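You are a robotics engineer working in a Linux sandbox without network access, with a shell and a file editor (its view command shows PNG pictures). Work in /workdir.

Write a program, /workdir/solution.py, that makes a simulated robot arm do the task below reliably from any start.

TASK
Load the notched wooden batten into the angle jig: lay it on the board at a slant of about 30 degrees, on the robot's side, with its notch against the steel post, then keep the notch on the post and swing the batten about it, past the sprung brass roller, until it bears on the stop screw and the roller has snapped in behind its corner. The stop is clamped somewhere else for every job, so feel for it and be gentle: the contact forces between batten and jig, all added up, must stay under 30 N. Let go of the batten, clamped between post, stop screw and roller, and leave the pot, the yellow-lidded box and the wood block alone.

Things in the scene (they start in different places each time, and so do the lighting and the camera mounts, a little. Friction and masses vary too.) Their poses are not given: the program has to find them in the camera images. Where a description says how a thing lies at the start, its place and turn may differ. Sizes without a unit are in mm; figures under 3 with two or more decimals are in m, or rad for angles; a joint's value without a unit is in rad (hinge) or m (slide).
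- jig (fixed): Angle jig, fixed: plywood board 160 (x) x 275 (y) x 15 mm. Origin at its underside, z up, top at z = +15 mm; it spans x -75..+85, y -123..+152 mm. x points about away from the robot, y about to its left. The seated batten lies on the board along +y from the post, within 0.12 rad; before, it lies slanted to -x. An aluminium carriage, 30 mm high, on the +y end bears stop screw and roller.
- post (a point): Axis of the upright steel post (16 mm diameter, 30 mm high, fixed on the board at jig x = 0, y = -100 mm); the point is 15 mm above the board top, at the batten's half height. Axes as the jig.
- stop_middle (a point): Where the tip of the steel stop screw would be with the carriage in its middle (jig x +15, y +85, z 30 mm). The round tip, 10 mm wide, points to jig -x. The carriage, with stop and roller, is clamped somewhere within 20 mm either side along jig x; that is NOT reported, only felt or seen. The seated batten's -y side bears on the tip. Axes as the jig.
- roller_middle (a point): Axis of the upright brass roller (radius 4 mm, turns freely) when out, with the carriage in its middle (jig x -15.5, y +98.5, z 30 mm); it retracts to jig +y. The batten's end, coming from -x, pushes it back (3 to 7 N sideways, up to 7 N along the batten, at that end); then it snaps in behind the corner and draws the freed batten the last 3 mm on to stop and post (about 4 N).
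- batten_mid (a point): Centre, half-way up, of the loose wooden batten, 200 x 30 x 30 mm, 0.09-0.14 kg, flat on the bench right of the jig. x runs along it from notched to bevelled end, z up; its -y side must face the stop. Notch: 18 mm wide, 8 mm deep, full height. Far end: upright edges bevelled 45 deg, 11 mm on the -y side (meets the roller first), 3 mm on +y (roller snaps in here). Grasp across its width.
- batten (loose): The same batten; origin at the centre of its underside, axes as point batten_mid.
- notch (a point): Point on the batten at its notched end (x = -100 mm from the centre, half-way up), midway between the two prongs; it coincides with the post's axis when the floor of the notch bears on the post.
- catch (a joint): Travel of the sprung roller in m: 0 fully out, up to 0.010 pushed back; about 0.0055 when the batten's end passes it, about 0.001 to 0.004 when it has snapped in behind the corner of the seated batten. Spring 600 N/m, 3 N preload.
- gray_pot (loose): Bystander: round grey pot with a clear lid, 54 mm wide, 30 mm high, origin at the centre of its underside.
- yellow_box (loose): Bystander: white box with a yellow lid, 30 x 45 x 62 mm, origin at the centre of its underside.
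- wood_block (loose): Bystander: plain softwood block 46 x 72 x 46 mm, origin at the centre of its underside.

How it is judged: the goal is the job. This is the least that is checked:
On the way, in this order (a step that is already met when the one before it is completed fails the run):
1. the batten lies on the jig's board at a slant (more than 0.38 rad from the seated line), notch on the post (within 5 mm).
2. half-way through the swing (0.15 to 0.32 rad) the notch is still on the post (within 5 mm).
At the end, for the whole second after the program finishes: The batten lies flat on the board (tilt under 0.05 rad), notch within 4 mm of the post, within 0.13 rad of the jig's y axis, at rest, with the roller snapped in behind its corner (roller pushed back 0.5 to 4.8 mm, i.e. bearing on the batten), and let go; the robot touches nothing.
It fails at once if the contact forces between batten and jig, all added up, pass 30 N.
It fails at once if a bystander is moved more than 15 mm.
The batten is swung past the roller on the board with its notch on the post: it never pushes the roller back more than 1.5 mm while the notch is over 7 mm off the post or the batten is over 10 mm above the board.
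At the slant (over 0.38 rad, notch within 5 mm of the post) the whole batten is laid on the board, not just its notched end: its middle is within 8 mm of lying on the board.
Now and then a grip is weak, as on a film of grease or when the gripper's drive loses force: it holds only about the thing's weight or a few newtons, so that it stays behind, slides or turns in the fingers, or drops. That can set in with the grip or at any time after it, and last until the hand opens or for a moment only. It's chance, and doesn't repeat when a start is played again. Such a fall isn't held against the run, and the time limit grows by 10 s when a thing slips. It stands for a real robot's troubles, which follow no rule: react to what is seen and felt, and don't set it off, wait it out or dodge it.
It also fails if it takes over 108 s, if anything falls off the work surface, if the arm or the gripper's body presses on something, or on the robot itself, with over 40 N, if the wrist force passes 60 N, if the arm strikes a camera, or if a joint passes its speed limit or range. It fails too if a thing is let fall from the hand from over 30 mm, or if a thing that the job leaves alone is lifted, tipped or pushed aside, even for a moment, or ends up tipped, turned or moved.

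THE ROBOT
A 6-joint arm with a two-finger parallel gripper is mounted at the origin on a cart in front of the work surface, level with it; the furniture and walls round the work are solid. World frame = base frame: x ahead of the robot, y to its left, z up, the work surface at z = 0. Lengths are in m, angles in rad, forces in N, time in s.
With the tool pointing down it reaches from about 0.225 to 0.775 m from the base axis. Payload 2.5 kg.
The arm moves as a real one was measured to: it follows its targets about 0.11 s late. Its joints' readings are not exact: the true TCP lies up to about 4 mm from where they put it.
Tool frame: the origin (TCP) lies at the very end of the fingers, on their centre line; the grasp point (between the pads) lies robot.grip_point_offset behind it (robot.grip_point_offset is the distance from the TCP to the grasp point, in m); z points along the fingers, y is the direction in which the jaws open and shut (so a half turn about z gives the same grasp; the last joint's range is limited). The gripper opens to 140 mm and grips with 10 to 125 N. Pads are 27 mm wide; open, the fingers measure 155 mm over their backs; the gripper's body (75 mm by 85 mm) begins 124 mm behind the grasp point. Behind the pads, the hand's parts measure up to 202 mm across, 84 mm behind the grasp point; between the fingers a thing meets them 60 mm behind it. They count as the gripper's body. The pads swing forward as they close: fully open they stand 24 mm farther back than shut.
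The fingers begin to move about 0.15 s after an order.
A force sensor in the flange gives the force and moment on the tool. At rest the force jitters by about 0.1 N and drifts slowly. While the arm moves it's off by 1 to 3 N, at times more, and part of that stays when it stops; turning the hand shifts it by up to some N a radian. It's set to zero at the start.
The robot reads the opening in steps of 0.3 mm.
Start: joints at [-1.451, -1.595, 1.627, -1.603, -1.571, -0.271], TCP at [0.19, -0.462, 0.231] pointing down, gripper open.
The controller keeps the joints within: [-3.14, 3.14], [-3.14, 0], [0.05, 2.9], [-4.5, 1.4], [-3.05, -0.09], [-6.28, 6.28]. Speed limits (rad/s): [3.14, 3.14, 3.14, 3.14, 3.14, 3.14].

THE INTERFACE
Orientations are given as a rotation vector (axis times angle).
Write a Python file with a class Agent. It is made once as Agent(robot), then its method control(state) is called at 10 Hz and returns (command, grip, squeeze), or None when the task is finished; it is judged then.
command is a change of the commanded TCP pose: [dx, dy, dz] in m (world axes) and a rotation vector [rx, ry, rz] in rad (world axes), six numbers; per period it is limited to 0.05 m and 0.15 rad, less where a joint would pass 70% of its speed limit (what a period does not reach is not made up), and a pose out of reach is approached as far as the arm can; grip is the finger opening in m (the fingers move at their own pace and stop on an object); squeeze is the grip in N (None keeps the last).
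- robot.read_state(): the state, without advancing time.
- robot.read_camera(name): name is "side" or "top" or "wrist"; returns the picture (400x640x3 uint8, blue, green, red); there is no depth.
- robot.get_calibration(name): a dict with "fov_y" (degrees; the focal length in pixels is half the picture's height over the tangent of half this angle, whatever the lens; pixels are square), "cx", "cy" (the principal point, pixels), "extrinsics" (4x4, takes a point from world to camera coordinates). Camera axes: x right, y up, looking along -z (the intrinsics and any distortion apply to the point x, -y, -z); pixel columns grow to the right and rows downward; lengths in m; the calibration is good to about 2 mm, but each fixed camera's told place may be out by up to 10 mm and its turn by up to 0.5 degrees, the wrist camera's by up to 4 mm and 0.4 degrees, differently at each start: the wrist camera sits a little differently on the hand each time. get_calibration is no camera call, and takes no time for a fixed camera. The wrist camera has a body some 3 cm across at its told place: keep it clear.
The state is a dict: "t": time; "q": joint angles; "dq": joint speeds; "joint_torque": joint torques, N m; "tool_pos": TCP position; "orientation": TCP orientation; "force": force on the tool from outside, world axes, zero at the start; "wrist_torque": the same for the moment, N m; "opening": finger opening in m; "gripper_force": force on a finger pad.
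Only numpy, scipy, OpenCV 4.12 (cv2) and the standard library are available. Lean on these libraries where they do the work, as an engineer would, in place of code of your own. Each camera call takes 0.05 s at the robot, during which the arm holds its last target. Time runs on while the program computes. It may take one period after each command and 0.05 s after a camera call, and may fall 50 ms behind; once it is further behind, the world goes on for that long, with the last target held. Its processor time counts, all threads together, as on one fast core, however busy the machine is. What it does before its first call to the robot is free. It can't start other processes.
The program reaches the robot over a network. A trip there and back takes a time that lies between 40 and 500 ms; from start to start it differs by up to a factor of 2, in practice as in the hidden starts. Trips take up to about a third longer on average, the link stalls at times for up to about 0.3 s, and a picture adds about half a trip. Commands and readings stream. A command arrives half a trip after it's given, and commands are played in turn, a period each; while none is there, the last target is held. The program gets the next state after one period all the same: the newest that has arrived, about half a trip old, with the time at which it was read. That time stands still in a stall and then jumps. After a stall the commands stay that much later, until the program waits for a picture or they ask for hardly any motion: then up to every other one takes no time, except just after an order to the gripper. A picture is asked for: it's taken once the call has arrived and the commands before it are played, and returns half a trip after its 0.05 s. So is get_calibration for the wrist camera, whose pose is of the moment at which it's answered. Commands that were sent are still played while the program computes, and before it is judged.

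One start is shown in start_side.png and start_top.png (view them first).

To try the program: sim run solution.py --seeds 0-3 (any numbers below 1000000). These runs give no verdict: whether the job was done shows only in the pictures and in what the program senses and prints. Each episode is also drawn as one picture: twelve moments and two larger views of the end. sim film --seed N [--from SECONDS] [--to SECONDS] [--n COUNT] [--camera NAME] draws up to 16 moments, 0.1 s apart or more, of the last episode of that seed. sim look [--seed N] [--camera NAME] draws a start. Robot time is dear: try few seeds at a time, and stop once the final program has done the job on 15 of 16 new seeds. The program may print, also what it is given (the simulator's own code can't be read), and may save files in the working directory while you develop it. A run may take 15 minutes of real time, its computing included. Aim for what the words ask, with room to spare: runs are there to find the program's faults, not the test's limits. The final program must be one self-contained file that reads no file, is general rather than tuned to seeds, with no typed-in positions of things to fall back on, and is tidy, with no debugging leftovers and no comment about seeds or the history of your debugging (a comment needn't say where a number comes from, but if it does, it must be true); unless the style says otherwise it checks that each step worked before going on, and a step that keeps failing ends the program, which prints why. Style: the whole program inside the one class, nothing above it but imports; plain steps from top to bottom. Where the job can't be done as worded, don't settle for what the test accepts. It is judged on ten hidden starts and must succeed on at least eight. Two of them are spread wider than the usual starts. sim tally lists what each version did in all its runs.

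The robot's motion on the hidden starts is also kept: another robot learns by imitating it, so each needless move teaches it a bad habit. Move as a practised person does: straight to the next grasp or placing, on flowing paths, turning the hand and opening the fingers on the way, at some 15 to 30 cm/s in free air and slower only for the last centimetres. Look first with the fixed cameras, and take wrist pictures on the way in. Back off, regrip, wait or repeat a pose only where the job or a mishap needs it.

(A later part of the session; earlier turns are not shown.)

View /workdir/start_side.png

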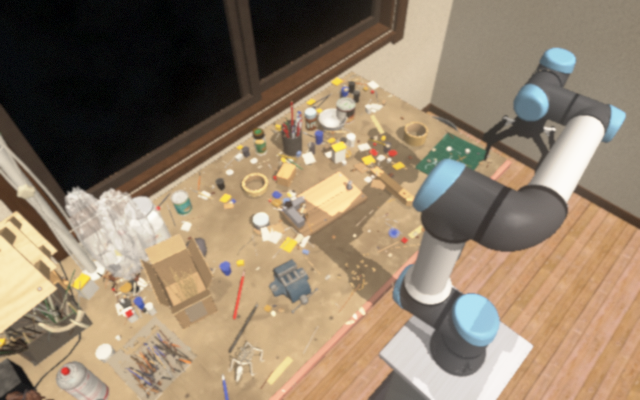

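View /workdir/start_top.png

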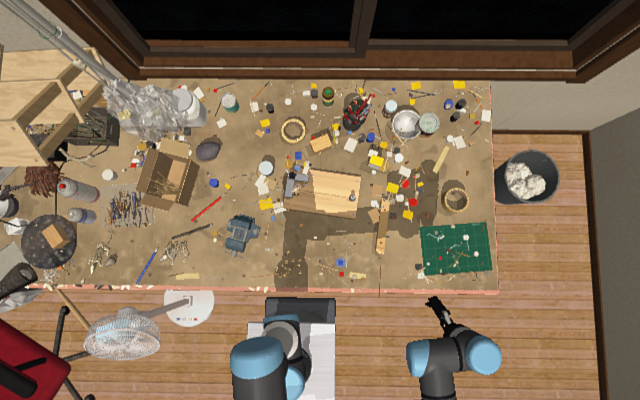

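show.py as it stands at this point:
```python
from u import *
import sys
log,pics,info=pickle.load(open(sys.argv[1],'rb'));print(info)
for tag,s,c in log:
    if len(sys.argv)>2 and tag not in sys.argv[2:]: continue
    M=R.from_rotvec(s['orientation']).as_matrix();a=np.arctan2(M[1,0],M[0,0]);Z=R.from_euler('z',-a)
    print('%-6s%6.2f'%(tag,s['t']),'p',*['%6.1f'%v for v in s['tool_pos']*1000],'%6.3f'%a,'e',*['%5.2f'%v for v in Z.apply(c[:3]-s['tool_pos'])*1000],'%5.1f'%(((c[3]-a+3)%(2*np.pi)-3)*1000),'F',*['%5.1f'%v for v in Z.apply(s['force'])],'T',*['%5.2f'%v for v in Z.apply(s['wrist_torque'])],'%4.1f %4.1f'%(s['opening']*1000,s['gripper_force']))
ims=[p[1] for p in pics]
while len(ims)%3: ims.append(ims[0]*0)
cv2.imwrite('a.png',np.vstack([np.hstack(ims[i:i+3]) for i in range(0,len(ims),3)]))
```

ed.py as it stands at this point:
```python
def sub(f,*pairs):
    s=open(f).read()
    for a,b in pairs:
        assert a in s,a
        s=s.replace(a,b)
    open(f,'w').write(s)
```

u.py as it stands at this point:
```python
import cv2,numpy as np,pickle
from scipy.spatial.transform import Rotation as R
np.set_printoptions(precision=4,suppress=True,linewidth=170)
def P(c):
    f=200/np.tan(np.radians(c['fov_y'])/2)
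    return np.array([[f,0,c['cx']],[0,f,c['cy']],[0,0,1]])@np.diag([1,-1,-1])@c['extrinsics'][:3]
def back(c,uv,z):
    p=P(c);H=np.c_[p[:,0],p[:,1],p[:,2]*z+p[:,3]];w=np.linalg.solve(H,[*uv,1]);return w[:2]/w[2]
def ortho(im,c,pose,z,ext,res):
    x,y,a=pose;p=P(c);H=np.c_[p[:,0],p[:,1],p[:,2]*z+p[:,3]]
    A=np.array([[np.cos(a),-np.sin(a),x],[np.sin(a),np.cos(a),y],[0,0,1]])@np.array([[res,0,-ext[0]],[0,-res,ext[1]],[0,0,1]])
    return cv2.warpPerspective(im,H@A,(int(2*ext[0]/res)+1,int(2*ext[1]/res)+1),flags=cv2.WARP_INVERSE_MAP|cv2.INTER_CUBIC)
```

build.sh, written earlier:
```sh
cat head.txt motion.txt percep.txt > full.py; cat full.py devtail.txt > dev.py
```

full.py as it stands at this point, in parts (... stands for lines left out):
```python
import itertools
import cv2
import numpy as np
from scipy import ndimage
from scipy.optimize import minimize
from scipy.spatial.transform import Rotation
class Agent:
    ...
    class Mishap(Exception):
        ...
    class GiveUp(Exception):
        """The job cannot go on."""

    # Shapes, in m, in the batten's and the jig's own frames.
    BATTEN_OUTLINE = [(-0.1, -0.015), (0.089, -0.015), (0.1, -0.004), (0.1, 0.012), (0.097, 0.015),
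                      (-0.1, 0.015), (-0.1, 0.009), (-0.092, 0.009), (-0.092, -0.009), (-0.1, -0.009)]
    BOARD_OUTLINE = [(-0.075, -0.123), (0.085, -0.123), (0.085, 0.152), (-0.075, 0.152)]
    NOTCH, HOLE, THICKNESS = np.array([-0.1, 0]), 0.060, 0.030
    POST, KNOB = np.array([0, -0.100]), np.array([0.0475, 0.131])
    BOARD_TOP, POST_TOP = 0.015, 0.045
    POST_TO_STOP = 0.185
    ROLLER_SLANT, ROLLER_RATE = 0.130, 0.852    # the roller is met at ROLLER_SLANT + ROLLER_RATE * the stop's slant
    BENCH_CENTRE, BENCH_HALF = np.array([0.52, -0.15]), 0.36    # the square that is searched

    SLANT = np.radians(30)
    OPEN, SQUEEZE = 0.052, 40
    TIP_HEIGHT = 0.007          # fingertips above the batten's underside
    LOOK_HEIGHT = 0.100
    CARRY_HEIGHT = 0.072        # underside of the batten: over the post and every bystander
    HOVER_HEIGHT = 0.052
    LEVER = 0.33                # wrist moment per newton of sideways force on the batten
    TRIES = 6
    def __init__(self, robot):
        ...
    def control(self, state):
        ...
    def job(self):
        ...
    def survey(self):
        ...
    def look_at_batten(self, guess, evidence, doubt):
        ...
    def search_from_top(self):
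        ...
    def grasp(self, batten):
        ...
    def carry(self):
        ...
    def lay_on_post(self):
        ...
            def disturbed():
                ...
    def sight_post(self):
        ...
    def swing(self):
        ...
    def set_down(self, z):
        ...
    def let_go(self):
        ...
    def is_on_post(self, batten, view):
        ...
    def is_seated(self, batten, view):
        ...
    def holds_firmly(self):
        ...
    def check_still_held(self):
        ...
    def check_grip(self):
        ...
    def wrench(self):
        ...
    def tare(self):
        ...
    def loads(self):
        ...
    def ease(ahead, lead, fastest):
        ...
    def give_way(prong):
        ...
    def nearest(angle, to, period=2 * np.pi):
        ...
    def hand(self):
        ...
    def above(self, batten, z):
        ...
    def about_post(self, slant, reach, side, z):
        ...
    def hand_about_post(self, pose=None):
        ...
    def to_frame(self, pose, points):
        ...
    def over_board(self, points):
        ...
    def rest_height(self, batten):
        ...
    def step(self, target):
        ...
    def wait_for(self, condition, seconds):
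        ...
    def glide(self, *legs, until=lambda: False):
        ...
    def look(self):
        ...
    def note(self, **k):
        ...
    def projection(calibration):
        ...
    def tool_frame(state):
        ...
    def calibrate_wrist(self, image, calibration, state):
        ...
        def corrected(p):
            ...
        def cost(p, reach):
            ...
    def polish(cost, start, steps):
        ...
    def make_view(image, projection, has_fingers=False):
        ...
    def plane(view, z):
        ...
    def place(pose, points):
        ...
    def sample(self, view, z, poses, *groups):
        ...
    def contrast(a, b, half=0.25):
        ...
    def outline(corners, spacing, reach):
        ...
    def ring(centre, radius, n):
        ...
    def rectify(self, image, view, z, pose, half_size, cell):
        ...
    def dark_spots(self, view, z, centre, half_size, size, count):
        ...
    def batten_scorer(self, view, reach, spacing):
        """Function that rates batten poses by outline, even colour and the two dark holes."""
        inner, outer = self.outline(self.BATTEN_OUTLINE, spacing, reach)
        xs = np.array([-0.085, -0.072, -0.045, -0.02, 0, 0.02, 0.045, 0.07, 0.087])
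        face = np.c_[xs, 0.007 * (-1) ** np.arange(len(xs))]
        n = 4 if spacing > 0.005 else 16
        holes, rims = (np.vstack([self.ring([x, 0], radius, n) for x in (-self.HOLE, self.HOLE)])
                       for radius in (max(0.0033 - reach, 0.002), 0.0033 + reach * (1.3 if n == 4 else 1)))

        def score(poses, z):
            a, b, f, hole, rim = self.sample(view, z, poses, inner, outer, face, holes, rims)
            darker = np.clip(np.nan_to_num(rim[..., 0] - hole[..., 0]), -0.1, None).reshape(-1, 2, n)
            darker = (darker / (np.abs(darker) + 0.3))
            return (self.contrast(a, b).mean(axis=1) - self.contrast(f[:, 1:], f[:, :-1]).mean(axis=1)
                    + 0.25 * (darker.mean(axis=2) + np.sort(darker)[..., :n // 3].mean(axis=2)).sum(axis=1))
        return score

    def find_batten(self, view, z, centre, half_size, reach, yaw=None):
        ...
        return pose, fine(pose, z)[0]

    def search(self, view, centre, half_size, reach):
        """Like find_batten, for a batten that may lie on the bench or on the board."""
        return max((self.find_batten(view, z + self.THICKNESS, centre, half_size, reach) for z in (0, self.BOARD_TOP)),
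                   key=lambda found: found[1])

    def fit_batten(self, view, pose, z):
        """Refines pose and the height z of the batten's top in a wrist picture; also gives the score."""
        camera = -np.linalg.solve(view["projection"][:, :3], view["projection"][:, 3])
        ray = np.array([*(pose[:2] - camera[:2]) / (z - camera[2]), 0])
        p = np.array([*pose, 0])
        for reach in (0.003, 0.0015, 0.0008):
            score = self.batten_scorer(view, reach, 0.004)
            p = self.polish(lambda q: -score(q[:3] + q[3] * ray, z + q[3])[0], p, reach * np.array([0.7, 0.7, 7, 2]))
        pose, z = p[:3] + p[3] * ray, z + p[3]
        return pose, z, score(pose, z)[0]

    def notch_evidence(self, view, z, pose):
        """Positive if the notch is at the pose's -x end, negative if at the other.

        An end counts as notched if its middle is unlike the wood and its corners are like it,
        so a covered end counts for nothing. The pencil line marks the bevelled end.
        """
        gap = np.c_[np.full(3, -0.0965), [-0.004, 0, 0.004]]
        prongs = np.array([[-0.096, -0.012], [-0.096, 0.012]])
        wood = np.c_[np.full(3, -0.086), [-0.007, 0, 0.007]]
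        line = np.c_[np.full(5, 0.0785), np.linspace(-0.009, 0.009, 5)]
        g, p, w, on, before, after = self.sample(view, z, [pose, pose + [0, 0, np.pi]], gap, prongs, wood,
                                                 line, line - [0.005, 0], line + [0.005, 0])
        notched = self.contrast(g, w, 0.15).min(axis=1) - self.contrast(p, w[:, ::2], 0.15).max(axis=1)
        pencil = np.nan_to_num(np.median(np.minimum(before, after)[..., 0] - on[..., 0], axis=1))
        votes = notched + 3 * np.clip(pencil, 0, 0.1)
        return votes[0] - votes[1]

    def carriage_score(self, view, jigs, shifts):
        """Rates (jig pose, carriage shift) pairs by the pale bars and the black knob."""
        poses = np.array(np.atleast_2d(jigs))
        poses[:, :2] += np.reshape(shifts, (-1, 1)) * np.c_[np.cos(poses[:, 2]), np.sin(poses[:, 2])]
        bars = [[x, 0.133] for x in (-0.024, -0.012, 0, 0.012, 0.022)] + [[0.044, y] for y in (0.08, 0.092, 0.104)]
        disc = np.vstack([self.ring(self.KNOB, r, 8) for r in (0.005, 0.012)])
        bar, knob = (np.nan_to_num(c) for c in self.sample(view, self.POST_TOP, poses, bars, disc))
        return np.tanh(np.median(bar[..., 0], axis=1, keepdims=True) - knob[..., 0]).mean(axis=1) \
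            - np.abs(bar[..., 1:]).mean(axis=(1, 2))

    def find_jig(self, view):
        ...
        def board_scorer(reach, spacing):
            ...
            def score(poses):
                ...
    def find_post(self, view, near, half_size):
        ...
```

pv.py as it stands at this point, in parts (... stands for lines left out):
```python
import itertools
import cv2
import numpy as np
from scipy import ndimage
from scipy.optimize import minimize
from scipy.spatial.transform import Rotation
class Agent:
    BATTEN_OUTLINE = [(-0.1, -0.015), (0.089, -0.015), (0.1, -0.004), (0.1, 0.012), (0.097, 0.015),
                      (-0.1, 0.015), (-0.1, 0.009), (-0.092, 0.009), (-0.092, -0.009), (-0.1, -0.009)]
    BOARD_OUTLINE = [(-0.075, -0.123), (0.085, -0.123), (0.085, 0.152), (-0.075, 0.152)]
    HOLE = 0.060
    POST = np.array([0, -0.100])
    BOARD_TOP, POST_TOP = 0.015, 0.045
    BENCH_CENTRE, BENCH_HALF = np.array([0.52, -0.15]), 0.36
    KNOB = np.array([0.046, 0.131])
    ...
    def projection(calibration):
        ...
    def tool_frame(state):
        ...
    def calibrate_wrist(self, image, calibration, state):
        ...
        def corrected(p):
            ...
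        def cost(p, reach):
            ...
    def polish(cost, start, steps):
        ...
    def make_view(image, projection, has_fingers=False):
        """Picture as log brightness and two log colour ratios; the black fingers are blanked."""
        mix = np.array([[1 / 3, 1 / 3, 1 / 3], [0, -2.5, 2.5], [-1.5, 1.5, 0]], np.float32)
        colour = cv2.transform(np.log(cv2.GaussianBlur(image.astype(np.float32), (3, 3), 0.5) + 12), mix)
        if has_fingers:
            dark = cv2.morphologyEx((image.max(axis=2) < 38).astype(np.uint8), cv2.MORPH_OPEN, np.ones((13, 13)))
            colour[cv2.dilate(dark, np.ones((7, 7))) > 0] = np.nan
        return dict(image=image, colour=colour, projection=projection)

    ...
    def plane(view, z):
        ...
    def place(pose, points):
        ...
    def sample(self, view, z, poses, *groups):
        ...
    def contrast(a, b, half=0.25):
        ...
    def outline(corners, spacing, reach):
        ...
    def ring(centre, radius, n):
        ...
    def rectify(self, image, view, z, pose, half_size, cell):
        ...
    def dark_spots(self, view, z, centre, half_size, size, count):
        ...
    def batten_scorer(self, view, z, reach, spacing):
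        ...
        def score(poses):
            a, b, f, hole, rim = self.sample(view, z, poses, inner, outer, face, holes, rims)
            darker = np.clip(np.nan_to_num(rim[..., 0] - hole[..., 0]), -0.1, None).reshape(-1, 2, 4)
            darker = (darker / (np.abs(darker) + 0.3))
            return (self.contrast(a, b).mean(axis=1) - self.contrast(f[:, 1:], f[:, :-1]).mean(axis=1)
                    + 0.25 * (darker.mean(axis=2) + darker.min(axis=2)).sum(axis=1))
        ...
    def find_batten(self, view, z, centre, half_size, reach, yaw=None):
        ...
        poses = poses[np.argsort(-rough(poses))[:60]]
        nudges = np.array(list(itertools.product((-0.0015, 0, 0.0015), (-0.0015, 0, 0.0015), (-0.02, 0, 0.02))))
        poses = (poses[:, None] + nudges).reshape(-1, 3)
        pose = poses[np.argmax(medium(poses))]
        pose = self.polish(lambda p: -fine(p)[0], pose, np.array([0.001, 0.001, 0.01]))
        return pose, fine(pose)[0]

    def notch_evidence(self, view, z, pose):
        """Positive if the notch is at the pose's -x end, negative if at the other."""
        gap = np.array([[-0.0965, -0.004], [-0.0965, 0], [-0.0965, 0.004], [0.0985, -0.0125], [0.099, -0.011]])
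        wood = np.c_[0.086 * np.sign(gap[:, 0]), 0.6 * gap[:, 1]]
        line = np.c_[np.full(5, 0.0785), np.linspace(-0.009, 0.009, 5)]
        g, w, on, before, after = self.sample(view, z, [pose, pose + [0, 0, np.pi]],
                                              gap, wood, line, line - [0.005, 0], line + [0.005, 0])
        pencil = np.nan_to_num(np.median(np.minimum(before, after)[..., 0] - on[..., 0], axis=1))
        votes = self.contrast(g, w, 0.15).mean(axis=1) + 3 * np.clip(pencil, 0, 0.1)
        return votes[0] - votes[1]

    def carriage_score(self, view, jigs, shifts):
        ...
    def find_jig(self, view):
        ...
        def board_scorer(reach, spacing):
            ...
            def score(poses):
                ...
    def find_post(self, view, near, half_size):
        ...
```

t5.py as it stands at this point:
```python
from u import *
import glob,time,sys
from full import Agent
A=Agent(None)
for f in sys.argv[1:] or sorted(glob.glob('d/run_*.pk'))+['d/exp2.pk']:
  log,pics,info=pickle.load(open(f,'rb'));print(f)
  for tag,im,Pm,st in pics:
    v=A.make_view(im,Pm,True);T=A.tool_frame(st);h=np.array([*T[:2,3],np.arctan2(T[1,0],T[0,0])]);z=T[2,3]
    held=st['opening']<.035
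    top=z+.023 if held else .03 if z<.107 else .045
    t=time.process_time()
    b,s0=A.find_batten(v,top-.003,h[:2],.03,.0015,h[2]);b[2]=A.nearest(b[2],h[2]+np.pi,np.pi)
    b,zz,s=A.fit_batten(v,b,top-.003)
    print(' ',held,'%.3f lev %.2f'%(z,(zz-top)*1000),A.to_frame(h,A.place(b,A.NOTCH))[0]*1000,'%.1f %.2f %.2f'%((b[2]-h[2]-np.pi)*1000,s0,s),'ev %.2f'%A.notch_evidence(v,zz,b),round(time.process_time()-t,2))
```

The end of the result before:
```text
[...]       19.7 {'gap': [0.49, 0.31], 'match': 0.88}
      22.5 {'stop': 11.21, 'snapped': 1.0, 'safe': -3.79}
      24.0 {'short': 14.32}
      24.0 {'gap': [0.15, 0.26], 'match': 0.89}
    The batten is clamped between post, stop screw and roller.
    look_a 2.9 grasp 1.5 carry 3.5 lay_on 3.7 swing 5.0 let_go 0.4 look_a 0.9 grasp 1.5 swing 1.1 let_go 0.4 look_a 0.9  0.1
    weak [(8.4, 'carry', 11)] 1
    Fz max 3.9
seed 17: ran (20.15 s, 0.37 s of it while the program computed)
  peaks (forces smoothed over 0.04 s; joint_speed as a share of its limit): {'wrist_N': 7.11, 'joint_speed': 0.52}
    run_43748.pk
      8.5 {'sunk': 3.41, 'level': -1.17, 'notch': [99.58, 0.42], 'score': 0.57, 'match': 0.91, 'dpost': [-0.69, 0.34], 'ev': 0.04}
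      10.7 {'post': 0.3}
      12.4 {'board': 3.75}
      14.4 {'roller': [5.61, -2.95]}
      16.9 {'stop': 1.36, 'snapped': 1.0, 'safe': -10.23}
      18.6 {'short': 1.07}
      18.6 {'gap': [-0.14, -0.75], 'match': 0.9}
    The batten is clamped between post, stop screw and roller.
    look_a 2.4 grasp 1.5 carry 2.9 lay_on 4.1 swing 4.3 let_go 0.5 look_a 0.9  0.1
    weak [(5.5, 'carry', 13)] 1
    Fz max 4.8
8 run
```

```bash
cd /workdir; python3 show.py d/run_43665.pk swing let_go grasp | cut -c1-140 | tail -75; python3 t5.py d/run_43665.pk d/run_43278.pk; cp a.png b.png; python3 show.py d/run_42297.pk lay_on | tail -18;python3 show.py d/run_43278.pk x
```

View /workdir/b.png

View /workdir/a.png

```text
swing  14.03 p  573.5  -79.5   27.5 -1.239 e  0.68 11.39 -0.00 -113.6 F  -0.0  -1.4   0.7 T -0.35  0.39  0.09 27.5 46.8
swing  14.15 p  576.7  -78.5   27.5 -1.273 e  0.63 11.06 -0.01 -110.2 F   0.1  -1.6   1.6 T -0.37  0.39  0.08 27.5 46.8
swing  14.23 p  579.1  -77.8   27.6 -1.298 e  0.67 11.57 -0.02 -115.4 F  -0.5  -1.1   1.4 T -0.36  0.35  0.08 27.5 46.8
swing  14.32 p  581.7  -77.1   27.6 -1.325 e  0.68 11.77 -0.02 -117.4 F  -0.2  -1.6   1.4 T -0.37  0.32  0.08 27.5 46.8
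swing  14.45 p  585.4  -76.2   27.6 -1.363 e  0.47  9.79 -0.02 -97.6 F  -0.0  -1.8   0.7 T -0.33  0.23  0.10 27.5 46.8
swing  14.53 p  587.8  -75.7   27.6 -1.388 e  0.35  8.39 -0.03 -83.5 F  -0.9  -2.2   0.8 T -0.35  0.24  0.09 27.5 46.8
swing  14.64 p  591.0  -75.2   27.6 -1.420 e  0.23  6.85 -0.02 -68.2 F  -0.2  -2.4   0.7 T -0.35  0.21  0.10 27.5 46.7
swing  14.75 p  593.7  -74.8   27.5 -1.446 e  0.18  5.81 -0.01 -58.0 F  -0.2  -1.4   0.9 T -0.31  0.18  0.09 27.5 46.7
swing  14.85 p  595.3  -74.6   27.5 -1.462 e  0.18  5.44 -0.01 -54.3 F   0.2  -1.7   1.6 T -0.32  0.17  0.09 27.5 46.7
swing  14.93 p  596.3  -74.5   27.5 -1.473 e  0.18  5.40 -0.00 -53.6 F   0.5  -1.9   1.3 T -0.32  0.16  0.08 27.5 46.7
swing  15.03 p  598.1  -74.3   27.6 -1.491 e  0.14  4.65 -0.02 -46.1 F  -0.1  -2.3   0.7 T -0.29  0.16  0.09 27.5 46.7
swing  15.14 p  599.7  -74.2   27.5 -1.507 e  0.12  4.03 -0.00 -40.0 F   0.4  -2.5   1.2 T -0.31  0.14  0.10 27.5 46.7
swing  15.24 p  600.9  -74.1   27.5 -1.519 e  0.12  3.84 -0.01 -38.1 F   0.2  -2.3   0.8 T -0.27  0.15  0.07 27.5 46.7
swing  15.35 p  601.6  -74.2   27.4 -1.530 e  0.04  4.06  0.09 -37.1 F   0.9  -5.7   2.2 T -1.51 -0.15  0.47 27.5 46.9
swing  15.44 p  602.4  -74.2   27.4 -1.539 e  0.07  4.26  0.10 -38.0 F   1.5  -7.2   2.4 T -1.94 -0.18  0.56 27.5 47.0
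swing  15.55 p  603.4  -74.2   27.4 -1.550 e  0.09  4.33  0.15 -37.2 F   1.9  -8.3   3.5 T -2.40 -0.22  0.66 27.5 47.1
swing  15.65 p  604.6  -74.2   27.4 -1.560 e  0.12  4.08  0.12 -37.0 F   1.0  -3.5   1.2 T -0.84 -0.19  0.21 27.5 46.6
swing  15.71 p  605.3  -74.2   27.4 -1.566 e  0.17  4.37  0.13 -40.9 F   1.7  -3.2   0.3 T -0.72 -0.12  0.07 27.5 46.6
swing  15.71 p  605.3  -74.2   27.4 -1.566 e  0.25  5.37  0.13 -50.9 F   1.7  -3.2   0.3 T -0.72 -0.12  0.07 27.5 46.6
swing  15.71 p  605.3  -74.2   27.4 -1.566 e  0.35  6.36  0.13 -60.9 F   1.7  -3.2   0.3 T -0.72 -0.12  0.07 27.5 46.6
swing  16.05 p  608.3  -74.3   27.4 -1.596 e  0.23  4.17  0.14 -38.8 F   0.7  -4.2   0.9 T -1.01  0.04 -0.01 27.5 46.7
swing  16.12 p  608.5  -74.3   27.4 -1.598 e  0.29  4.42  0.15 -41.1 F   0.6  -4.4   0.9 T -1.00  0.06  0.01 27.5 46.7
swing  16.25 p  609.5  -74.3   27.4 -1.609 e  0.25  3.62  0.15 -33.0 F   0.3  -4.3   0.5 T -1.01  0.15  0.02 27.5 46.7
swing  16.35 p  610.5  -74.3   27.4 -1.618 e  0.23  2.80  0.16 -24.9 F   0.2  -3.9   0.2 T -0.96  0.22  0.04 27.5 46.7
swing  16.41 p  611.1  -74.4   27.4 -1.624 e  0.22  2.35  0.17 -20.3 F  -0.4  -3.5   0.3 T -0.89  0.26  0.04 27.5 46.7
swing  16.52 p  611.9  -74.4   27.4 -1.632 e  0.20  1.54  0.17 -12.4 F  -0.3  -4.0   0.0 T -0.87  0.31  0.06 27.5 46.7
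swing  16.64 p  612.6  -74.5   27.4 -1.639 e  0.18  0.97  0.17  -7.0 F  -0.4  -3.3  -0.2 T -0.73  0.36 -0.02 27.5 46.7
swing  16.73 p  612.9  -74.5   27.4 -1.641 e  0.18  0.78  0.16  -5.7 F  -0.2  -2.7  -1.2 T -0.38  0.37 -0.13 27.5 46.6
swing  16.84 p  613.2  -74.5   27.4 -1.643 e  0.19  0.57  0.16  -4.3 F  -0.3  -1.6  -0.9 T -0.09  0.40 -0.22 27.5 46.5
swing  16.95 p  613.3  -74.5   27.4 -1.644 e  0.19  0.50  0.16  -4.1 F  -0.1  -1.4  -1.4 T  0.12  0.42 -0.26 27.5 46.6
swing  17.04 p  613.4  -74.5   27.4 -1.645 e  0.19  0.48  0.14  -4.5 F  -0.4  -0.6  -2.1 T  0.26  0.42 -0.30 27.5 46.5
swing  17.15 p  613.6  -74.6   27.4 -1.646 e  0.18  0.46  0.14  -4.7 F  -0.8  -0.4  -2.4 T  0.49  0.43 -0.37 27.5 46.5
swing  17.24 p  613.8  -74.6   27.4 -1.648 e  0.19  0.41  0.12  -4.9 F  -0.7   0.7  -2.6 T  0.75  0.45 -0.43 27.5 46.4
swing  17.35 p  614.0  -74.6   27.5 -1.649 e  0.18  0.36  0.08  -5.3 F  -1.0   0.8  -2.5 T  0.94  0.48 -0.47 27.5 46.4
swing  17.45 p  614.1  -74.6   27.5 -1.650 e  0.19  0.39  0.08  -5.7 F  -1.1   1.4  -2.5 T  0.94  0.50 -0.47 27.5 46.4
swing  17.55 p  614.3  -74.6   27.5 -1.652 e  0.19  0.40  0.08  -5.7 F  -1.0   1.0  -2.3 T  0.91  0.49 -0.45 27.5 46.4
swing  17.65 p  614.5  -74.6   27.5 -1.653 e  0.19  0.37  0.07  -5.5 F  -1.1   1.5  -2.1 T  0.90  0.49 -0.43 27.5 46.5
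swing  17.73 p  614.5  -74.6   27.5 -1.654 e  0.19  0.40  0.07  -5.4 F  -1.3   0.4  -1.9 T  0.65  0.49 -0.38 27.5 46.5
swing  17.82 p  614.6  -74.6   27.5 -1.656 e  0.18  0.42  0.08  -4.8 F  -1.1  -0.5  -1.2 T  0.30  0.49 -0.30 27.5 46.6
swing  17.95 p  614.7  -74.6   27.5 -1.658 e  0.19  0.41  0.08  -3.7 F  -0.8  -2.0  -0.2 T -0.13  0.47 -0.16 27.5 46.6
swing  18.03 p  614.7  -74.6   27.4 -1.659 e  0.19  0.42  0.09  -3.2 F  -0.8  -2.7   0.6 T -0.41  0.46 -0.08 27.5 46.7
let_go 18.13 p  614.8  -74.6   27.4 -1.660 e  0.19  0.39  0.09  -2.2 F  -0.9  -3.1   1.3 T -0.66  0.47 -0.01 27.5 46.7
let_go 18.24 p  614.8  -74.6   27.4 -1.661 e  0.19  0.36  0.10  -1.3 F  -0.5  -3.9   1.4 T -0.84  0.44  0.07 27.5 46.7
let_go 18.35 p  614.8  -74.6   27.4 -1.661 e  0.19  0.34  0.11  -0.6 F  -0.7  -4.4   1.3 T -1.03  0.42  0.12 27.5 46.8
let_go 18.44 p  614.8  -74.6   27.4 -1.662 e  0.19  0.32  0.11  -0.3 F  -0.4  -4.5   1.7 T -1.10  0.43  0.15 27.5 46.8
grasp  19.42 p  615.2  -74.8  102.8 -1.660 e -0.11 -0.47 10.94   1.0 F  -0.6  -0.6   0.7 T -0.04 -0.02  0.02 51.9  0.0
grasp  19.95 p  614.8  -74.6  115.0 -1.660 e  0.01 -0.44 -10.19   5.5 F   0.1  -1.0  -0.1 T -0.05 -0.02  0.02 51.9  0.0
grasp  20.09 p  614.8  -74.6  114.9 -1.660 e  0.03 -1.17 -26.80  14.3 F  -0.0  -0.8   0.4 T -0.05 -0.01  0.02 51.9  0.0
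grasp  20.17 p  614.7  -74.6  114.3 -1.659 e  0.04 -1.83 -45.83  22.9 F   0.2  -1.4   0.2 T -0.07 -0.01  0.02 51.9  0.0
grasp  20.28 p  614.7  -74.7  109.5 -1.657 e -0.04 -2.23 -57.13  25.0 F  -0.0  -1.3   1.1 T -0.08 -0.00  0.03 51.9  0.0
grasp  20.38 p  614.4  -74.7   97.4 -1.650 e -0.08 -1.91 -55.44  19.2 F   0.2  -1.8   1.3 T -0.09 -0.02  0.02 51.9  0.0
grasp  20.47 p  613.8  -74.7   83.0 -1.643 e -0.07 -1.32 -50.13  12.2 F  -0.7  -0.5   0.4 T -0.04 -0.03  0.03 51.9  0.0
grasp  20.59 p  612.8  -74.5   60.8 -1.635 e -0.02 -0.35 -35.11   3.6 F   0.6  -0.5   0.3 T -0.06 -0.02  0.02 51.9  0.0
grasp  20.69 p  612.4  -74.5   47.6 -1.632 e  0.02  0.03 -25.23   0.9 F   0.0  -0.9   1.3 T -0.08  0.00  0.01 51.9  0.0
grasp  20.79 p  612.5  -74.5   37.7 -1.631 e  0.00  0.02 -15.67   0.2 F  -0.3  -1.3   0.1 T -0.08 -0.01  0.04 51.9  0.0
grasp  20.89 p  612.4  -74.5   29.6 -1.631 e  0.02  0.06 -7.55   0.0 F   0.6  -0.5  -0.5 T -0.08 -0.02  0.04 51.9  0.0
grasp  20.99 p  612.4  -74.5   24.4 -1.631 e  0.02  0.07 -2.41  -0.0 F   0.4  -1.2  -0.2 T -0.07  0.00  0.03 51.9  0.0
grasp  21.08 p  612.4  -74.5   22.5 -1.631 e  0.03  0.12 -0.45   0.0 F  -0.2  -1.8   0.1 T -0.10  0.00  0.04 51.9  0.0
grasp  21.18 p  612.4  -74.5   22.0 -1.631 e  0.01  0.05 -0.03  -0.0 F  -0.4  -1.8   0.3 T -0.09  0.00  0.03 51.9  0.0
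grasp  21.29 p  613.1  -74.5   22.2 -1.631 e  0.00 -0.65 -0.22   0.1 F  -1.3  19.1  -2.8 T  6.46  0.45 -0.13 29.8  9.8
swing  21.38 p  613.2  -74.6   22.4 -1.631 e -0.01 -0.19 -0.44  -5.4 F   0.3   2.1   1.7 T  1.35  0.19 -0.13 28.1 39.8
swing  21.49 p  613.2  -74.5   22.4 -1.631 e  0.01  0.19 -0.43  -8.8 F  -0.1   2.4   1.3 T  1.32  0.18 -0.09 28.1 39.7
swing  21.59 p  613.2  -74.5   22.4 -1.631 e  0.03  0.39 -0.44 -10.6 F  -0.1   2.2   1.3 T  1.27  0.19 -0.08 28.1 39.7
swing  21.68 p  613.4  -74.5   22.4 -1.634 e  0.10  0.34 -0.40  -9.2 F  -0.4   2.2   1.2 T  1.21  0.26 -0.07 28.1 39.6
swing  21.75 p  613.7  -74.5   22.4 -1.636 e  0.11  0.06 -0.39  -7.2 F  -0.6   3.6   0.1 T  1.64  0.34 -0.17 28.1 39.7
swing  21.88 p  614.2  -74.5   22.4 -1.640 e  0.11 -0.20 -0.39  -5.3 F  -1.2   3.5   0.6 T  1.67  0.39 -0.23 28.1 39.9
swing  21.98 p  614.3  -74.5   22.4 -1.642 e  0.11 -0.19 -0.39  -5.3 F  -1.1   2.5   0.2 T  1.58  0.39 -0.20 28.1 39.9
swing  22.09 p  614.4  -74.5   22.4 -1.643 e  0.11 -0.12 -0.36  -5.3 F  -0.9   1.9   0.9 T  1.28  0.40 -0.14 28.1 39.8
swing  22.18 p  614.4  -74.6   22.4 -1.645 e  0.11 -0.09 -0.36  -4.9 F  -1.3   0.7   1.9 T  0.92  0.41 -0.07 28.1 39.7
swing  22.29 p  614.5  -74.6   22.3 -1.646 e  0.12 -0.09 -0.34  -3.8 F  -1.1  -0.5   2.5 T  0.51  0.41  0.03 28.1 39.5
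swing  22.37 p  614.5  -74.6   22.3 -1.647 e  0.12 -0.06 -0.33  -3.4 F  -0.9  -1.6   2.9 T  0.24  0.41  0.10 28.1 39.5
let_go 22.48 p  614.6  -74.6   22.3 -1.649 e  0.12 -0.10 -0.30  -2.2 F  -0.4  -2.1   2.4 T  0.02  0.36  0.17 28.1 39.4
let_go 22.57 p  614.6  -74.6   22.3 -1.649 e  0.12 -0.12 -0.28  -1.4 F  -0.5  -2.2   2.8 T -0.16  0.36  0.21 28.1 39.4
let_go 22.69 p  614.6  -74.6   22.2 -1.650 e  0.12 -0.13 -0.25  -0.6 F  -0.4  -3.0   2.7 T -0.34  0.36  0.27 28.1 39.3
let_go 22.77 p  614.6  -74.5   22.2 -1.650 e  0.13 -0.13 -0.24  -0.4 F  -0.4  -3.0   2.9 T -0.37  0.35  0.27 28.1 39.3
d/run_43665.pk
  False 0.100 lev -0.33 [105.2264  -9.1893] 0.1 0.83 0.59 ev 0.82 0.04
  True 0.059 lev -5.97 [99.9791  0.4445] 1.1 0.64 0.62 ev 0.67 0.05
  False 0.115 lev 3.26 [99.8582 -5.0477] -110.8 0.38 0.19 ev 0.69 0.04
  False 0.115 lev 3.91 [99.7675 -5.9263] -116.8 0.40 0.20 ev 0.71 0.04
d/run_43278.pk
  False 0.100 lev -3.57 [100.408    3.9789] -20.0 0.66 0.36 ev 1.00 0.04
  True 0.059 lev -2.47 [100.7624  -0.3254] -9.9 0.63 0.50 ev 0.37 0.04
  False 0.115 lev -0.08 [99.955  -0.0416] 2.5 0.78 0.57 ev 1.15 0.03
lay_on  9.23 p  397.9 -100.1   24.5 -1.232 e  0.55  0.05 -0.44   0.0 F   0.1  -0.6  -0.7 T -0.00 -0.01 -0.00 28.1 41.1
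lay_on  9.33 p  398.0 -100.2   24.3 -1.232 e  0.51  0.05 -0.44   0.0 F  -0.0  -0.3  -0.5 T -0.00 -0.00 -0.00 28.1 41.1
lay_on  9.39 p  398.0 -100.3   24.2 -1.232 e  0.54  0.05 -0.48   0.0 F  -0.3  -0.6  -0.4 T -0.00 -0.01 -0.01 28.1 41.1
lay_on  9.54 p  398.0 -100.5   24.1 -1.232 e  0.51  0.05 -0.44   0.0 F  -0.3  -0.6  -0.6 T -0.01 -0.01 -0.00 28.1 41.1
lay_on  9.63 p  398.1 -100.6   23.9 -1.232 e  0.53  0.05 -0.45   0.0 F  -0.4  -0.5  -0.7 T -0.01 -0.01 -0.01 28.1 41.1
lay_on  9.73 p  398.1 -100.7   23.8 -1.232 e  0.53  0.05 -0.45   0.0 F  -0.6  -0.6  -0.3 T -0.01 -0.01 -0.01 28.1 41.1
lay_on  9.82 p  398.1 -100.8   23.7 -1.232 e  0.53  0.05 -0.47   0.0 F  -0.7  -0.5  -0.3 T -0.00 -0.02 -0.00 28.1 41.1
lay_on  9.93 p  398.2 -100.9   23.5 -1.232 e  0.52  0.05 -0.45   0.0 F  -0.8  -1.0  -0.0 T -0.01  0.00  0.00 28.1 41.1
lay_on 10.04 p  398.2 -101.0   23.4 -1.232 e  0.52  0.05 -0.44   0.0 F  -0.9  -0.7  -0.0 T -0.01 -0.01  0.00 28.1 41.1
lay_on 10.13 p  398.3 -101.1   23.3 -1.232 e  0.53  0.05 -0.46   0.0 F  -0.5  -0.3  -0.1 T -0.01 -0.02 -0.01 28.1 41.1
lay_on 10.22 p  398.3 -101.1   23.2 -1.232 e  0.57  0.05  0.10  -0.0 F  -1.8  -0.7   2.4 T -0.14  0.40 -0.01 28.1 41.4
lay_on 10.34 p  398.3 -101.2   23.1 -1.232 e  0.59 -0.00  0.15  -0.1 F  -5.2  -2.6   8.6 T -0.73  1.41 -0.05 28.1 41.9
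lay_on 10.43 p  398.4 -101.2   23.1 -1.232 e  0.60 -0.05  0.17  -0.1 F  -7.5  -3.4  12.9 T -1.13  2.09 -0.09 28.1 42.3
lay_on 10.49 p  398.4 -101.2   23.1 -1.232 e  0.64 -0.08  0.18  -0.2 F  -8.2  -3.6  13.5 T -1.22  2.31 -0.09 28.1 42.4
lay_on 10.62 p  398.4 -101.2   23.2 -1.232 e  0.66 -0.05  0.10  -0.2 F  -5.0  -1.5   4.7 T -0.35  1.50 -0.08 28.1 41.6
lay_on 10.72 p  398.4 -101.3   23.2 -1.232 e  0.67 -0.04  0.10  -0.2 F  -5.7  -1.2   4.7 T -0.29  1.65 -0.08 28.1 41.6
lay_on 10.82 p  398.4 -101.3   23.2 -1.232 e  0.68 -0.04  0.10  -0.2 F  -6.4  -0.9   5.6 T -0.29  1.83 -0.10 28.1 41.6
lay_on 10.94 p  398.4 -101.3   23.2 -1.232 e  0.20 -0.04  0.10  -0.2 F  -6.7  -1.1   5.4 T -0.27  1.95 -0.08 28.1 41.6
{'jig': array([ 0.6197, -0.1712, -0.183 ])}
```

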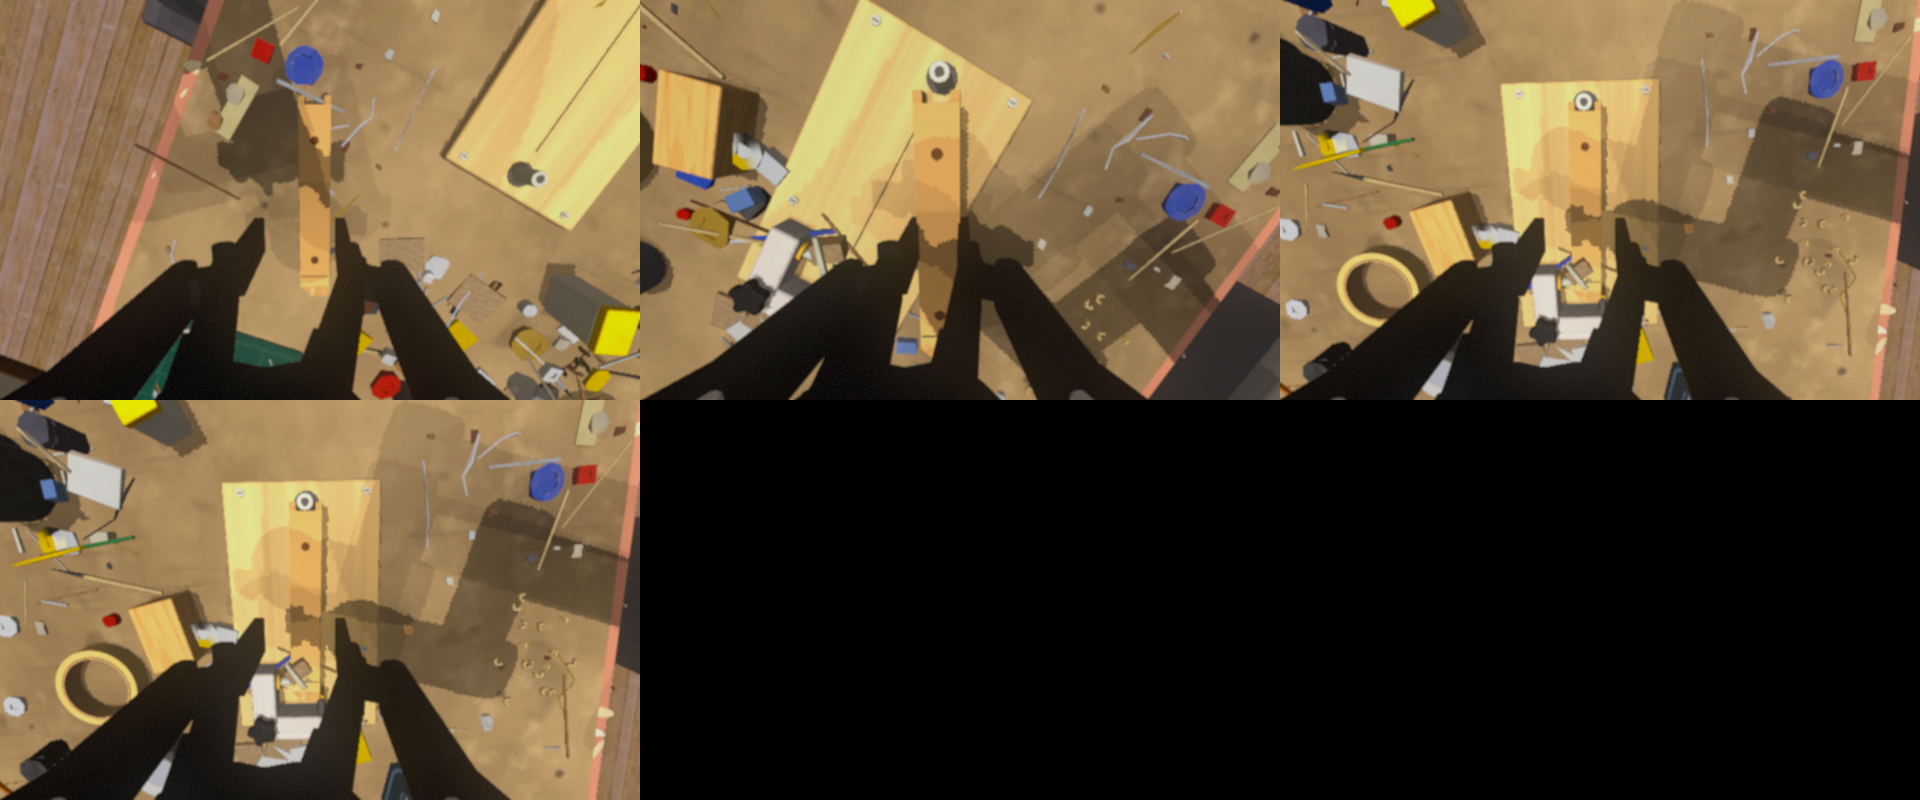

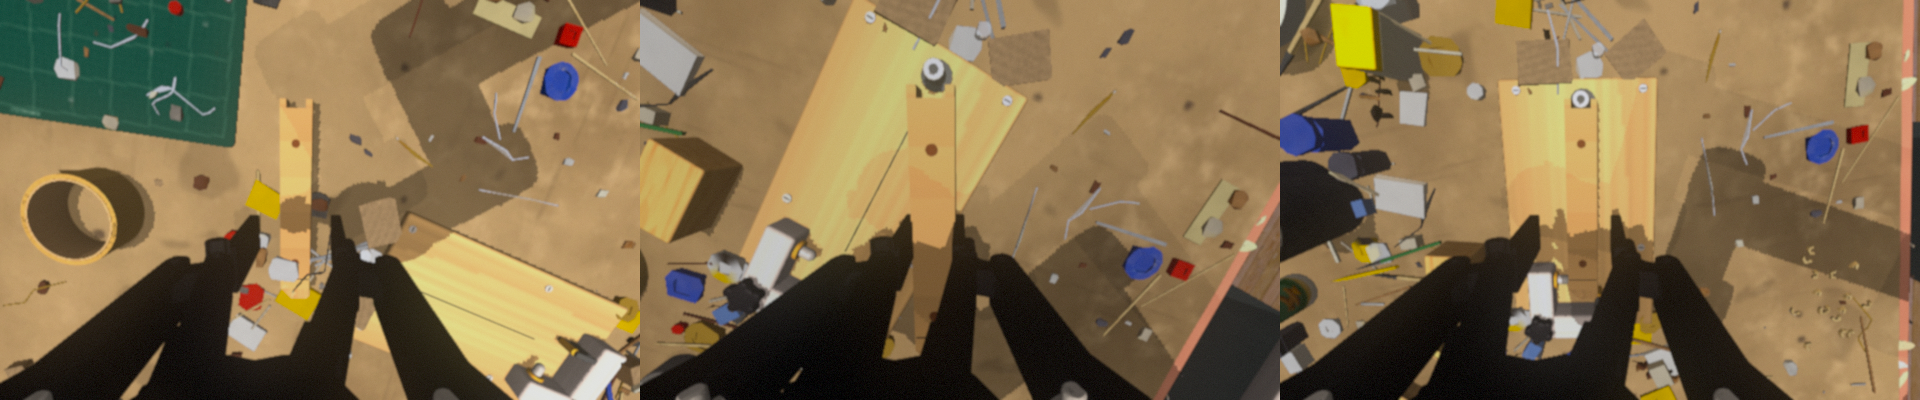

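```bash
cd /workdir; python3 show.py d/run_43748.pk carry | awk '{print $2,$(NF-1),$NF}' | paste -s | cut -c1-400; python3 - <<'E'
from ed import sub
sub('percep.txt',("""        n = 4 if spacing > 0.005 else 16
        holes, rims = (np.vstack([self.ring([x, 0], radius, n) for x in (-self.HOLE, self.HOLE)])
                       for radius in (max(0.0033 - reach, 0.002), 0.0033 + reach * (1.3 if n == 4 else 1)))
""","""        holes, rims = (np.vstack([self.ring([x, 0], radius, 4) for x in (-self.HOLE, self.HOLE)])
                       for radius in (0.002, 0.0045 + reach))
"""),("reshape(-1, 2, n)","reshape(-1, 2, 4)"),("np.sort(darker)[..., :n // 3].mean(axis=2)","darker.min(axis=2)"),
("darker = (darker / (np.abs(darker) + 0.3))","darker /= np.abs(darker) + 0.3"),
("np.ones((7, 7))","np.ones((3, 3))"))
s=open('percep.txt').read()
a=s.index("    def fit_batten");b=s.index("    def notch_evidence")
s=s[:a]+'''    def fit_batten(self, view, pose, z):
        """Refines pose (notch at -x) and the height z of the batten's top in a wrist picture.

        It goes by the outline, the holes and the pencil line, so any one of them may be hidden.
        """
        camera = -np.linalg.solve(view["projection"][:, :3], view["projection"][:, 3])
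        ray = np.array([*(pose[:2] - camera[:2]) / (z - camera[2]), 0])

        def scorer(reach):
            inner, outer = self.outline(self.BATTEN_OUTLINE, 0.003, reach)
            deeper, _ = self.outline(self.BATTEN_OUTLINE, 0.003, reach + 0.002)
            holes, rims = (np.vstack([self.ring([x, 0], radius, 16) for x in (-self.HOLE, self.HOLE)])
                           for radius in (max(0.0033 - reach, 0.001), 0.0033 + reach))
            aside = [0.001 + reach, 0]

            def score(p):
                a, b, c, hole, rim, line, before, after = (colours[0] for colours in self.sample(
                    view, z + p[3], p[:3] + p[3] * ray,
                    inner, outer, deeper, holes, rims, self.PENCIL, self.PENCIL - aside, self.PENCIL + aside))
                edges = self.contrast(a, b, 0.15) * (1 - self.contrast(a, c, 0.15))
                darker = np.tanh(np.nan_to_num(rim - hole)[:, 0] / 0.5).reshape(2, 16)
                roundness = np.clip(np.minimum(darker[:, :8], darker[:, 8:]).mean(axis=1), 0, None)
                pencil = np.clip(np.nan_to_num(np.minimum(before, after) - line)[:, 0], 0, 0.2)
                return 1.5 * edges.mean() + 0.3 * roundness.sum() + 0.15 * np.clip(darker, 0, None).mean() \\
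                    + 0.5 * np.median(pencil)
            return score

        p = np.array([*pose, 0])
        for reach in (0.002, 0.001):
            score = scorer(reach)
            p = self.polish(lambda q: -score(q), p, reach * np.array([0.7, 0.7, 7, 2]))
        return p[:3] + p[3] * ray, z + p[3], score(p)

'''+s[b:]
s=s.replace("        line = np.c_[np.full(5, 0.0785), np.linspace(-0.009, 0.009, 5)]\n","        line = self.PENCIL\n")
open('percep.txt','w').write(s)
sub('head.txt',("    POST, KNOB","    PENCIL = np.c_[np.full(7, 0.078), np.linspace(-0.009, 0.009, 7)]\n    POST, KNOB"))
E
sh build.sh; cat > t5.py <<'E'
from u import *
import glob,time,sys
from full import Agent
A=Agent(None)
for f in sys.argv[1:] or sorted(glob.glob('d/run_*.pk')+glob.glob('d/old/*.pk')):
  log,pics,info=pickle.load(open(f,'rb'));print(f[-8:-3],end=' ')
  for tag,im,Pm,st in pics[:4]:
    v=A.make_view(im,Pm,True);T=A.tool_frame(st);h=np.array([*T[:2,3],np.arctan2(T[1,0],T[0,0])]);z=T[2,3]
    held=st['opening']<.035
    top=z+.023 if held else .03 if z<.107 else .045
    t=time.process_time()
    if z<.107 and not held: b,s0=A.find_batten(v,top,h[:2],.03,.0015,h[2]);b[2]=A.nearest(b[2],h[2]+np.pi,np.pi)
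    else: b=h+[0,0,np.pi]
    b,zz,s=A.fit_batten(v,b,top)
    n=A.to_frame(h,A.place(b,A.NOTCH))[0]*1000
    print('|','H' if held else 'F','lev%5.1f n%6.1f %5.1f a%5.1f s%.2f'%((zz-top)*1000,*n,(b[2]-h[2]-np.pi)*1000,s),end=' ')
  print(round(time.process_time()-t,2))
E
python3 t5.py
```

```text
array([ -0.0619, -0.0543])}	5.12 28.1 40.9	5.20 28.1 41.3	5.33 28.1 41.3	5.42 28.1 41.1	5.54 29.5 13.1	5.63 27.8 46.5	5.74 27.8 46.5	5.84 27.8 46.6	5.92 27.8 46.6	5.92 27.8 46.6	6.13 27.8 46.6	6.24 27.8 46.6	6.33 27.8 46.6	6.43 27.8 46.6	6.53 27.8 46.6	6.63 27.8 46.6	6.72 27.8 46.6	6.84 27.8 46.6	6.94 27.8 46.6	7.03 27.8 46.6	7.12 27.8 46.6	7.23 27.8 46.6	7.33 27.8 46.6	7.41 27.8 46.6	7.53 27.8 46
42118 | F lev -3.0 n 102.5  -4.2 a  0.3 s1.19 | H lev -6.2 n 100.3   0.7 a  5.4 s0.92 | F lev -1.2 n  99.5   0.7 a  6.4 s1.27 | H lev  7.5 n 103.3  -3.4 a-24.6 s0.55 0.03
42638 | F lev -2.3 n  98.8  -6.6 a -4.4 s1.32 | H lev -1.7 n 100.2   0.1 a -2.2 s1.20 | F lev -0.9 n  99.5   0.1 a  3.6 s1.26 0.02
43034 | F lev -1.2 n  89.4  -4.0 a  2.1 s1.23 | H lev -2.7 n  99.7   0.3 a  2.8 s0.99 | F lev -2.5 n  98.6  -1.0 a -2.7 s1.17 0.02
43414 | F lev -2.7 n  96.9  -4.5 a  8.3 s1.34 | H lev -3.4 n  99.5   0.6 a -0.7 s0.98 | F lev -0.9 n  99.0  -0.2 a  4.0 s1.24 0.02
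43856 | F lev -2.1 n  97.8   3.0 a  8.3 s1.31 | H lev -8.7 n  99.6   0.6 a  3.2 s1.05 | F lev -2.1 n  99.4  -0.0 a  6.1 s1.27 0.02
43887 | F lev -1.9 n 108.6   6.0 a  8.3 s1.23 | H lev -6.5 n  99.2   0.6 a  2.2 s1.24 | F lev -0.4 n  99.7   0.2 a  4.2 s1.19 | H lev -1.1 n  99.8   0.3 a  1.8 s1.25 0.02
42297 | F lev -1.6 n 105.8  10.3 a  5.9 s1.27 | H lev -1.6 n  99.6   0.3 a  2.3 s1.13 | F lev  0.8 n  99.3  -1.0 a  1.3 s1.22 0.02
42925 | F lev -2.4 n  94.8   8.0 a  2.5 s1.23 | H lev -3.0 n  99.4   0.1 a  0.2 s1.10 | F lev -2.8 n  98.5  -0.7 a -4.1 s1.21 0.02
43278 | F lev -6.7 n 100.1   4.4 a-21.9 s1.01 | H lev -5.3 n 100.6   0.4 a -0.8 s0.82 | F lev -0.6 n  99.8  -0.5 a -1.5 s1.05 0.02
43323 | F lev -2.1 n  94.8  -8.5 a -8.5 s1.09 | H lev -1.6 n  99.3  -0.4 a -4.1 s1.19 | F lev -1.4 n  99.0  -0.5 a -1.4 s1.13 0.02
43665 | F lev -1.8 n 104.8  -9.1 a  0.8 s1.21 | H lev -6.4 n  99.9   0.6 a  5.2 s1.11 | F lev -0.7 n  99.4  -0.3 a  4.9 s0.92 | F lev -1.3 n  99.3  -1.0 a -6.7 s0.90 0.02
43748 | F lev -2.0 n  86.9   1.9 a  1.5 s1.22 | H lev -5.8 n  99.4   0.5 a  0.1 s0.91 | F lev -1.2 n  98.8   0.1 a  2.3 s1.20 0.02
43801 | F lev -1.9 n  96.2  -3.7 a 11.6 s1.26 | H lev -2.6 n  99.4   0.2 a  2.7 s0.91 | F lev -1.8 n  99.2  -0.5 a -2.2 s1.25 0.02
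44224 | F lev -1.8 n  92.4  -5.9 a 15.7 s1.16 | H lev -1.3 n  99.6   0.4 a  1.4 s1.16 | F lev -0.7 n  99.3  -0.4 a  1.4 s1.06 0.02
```

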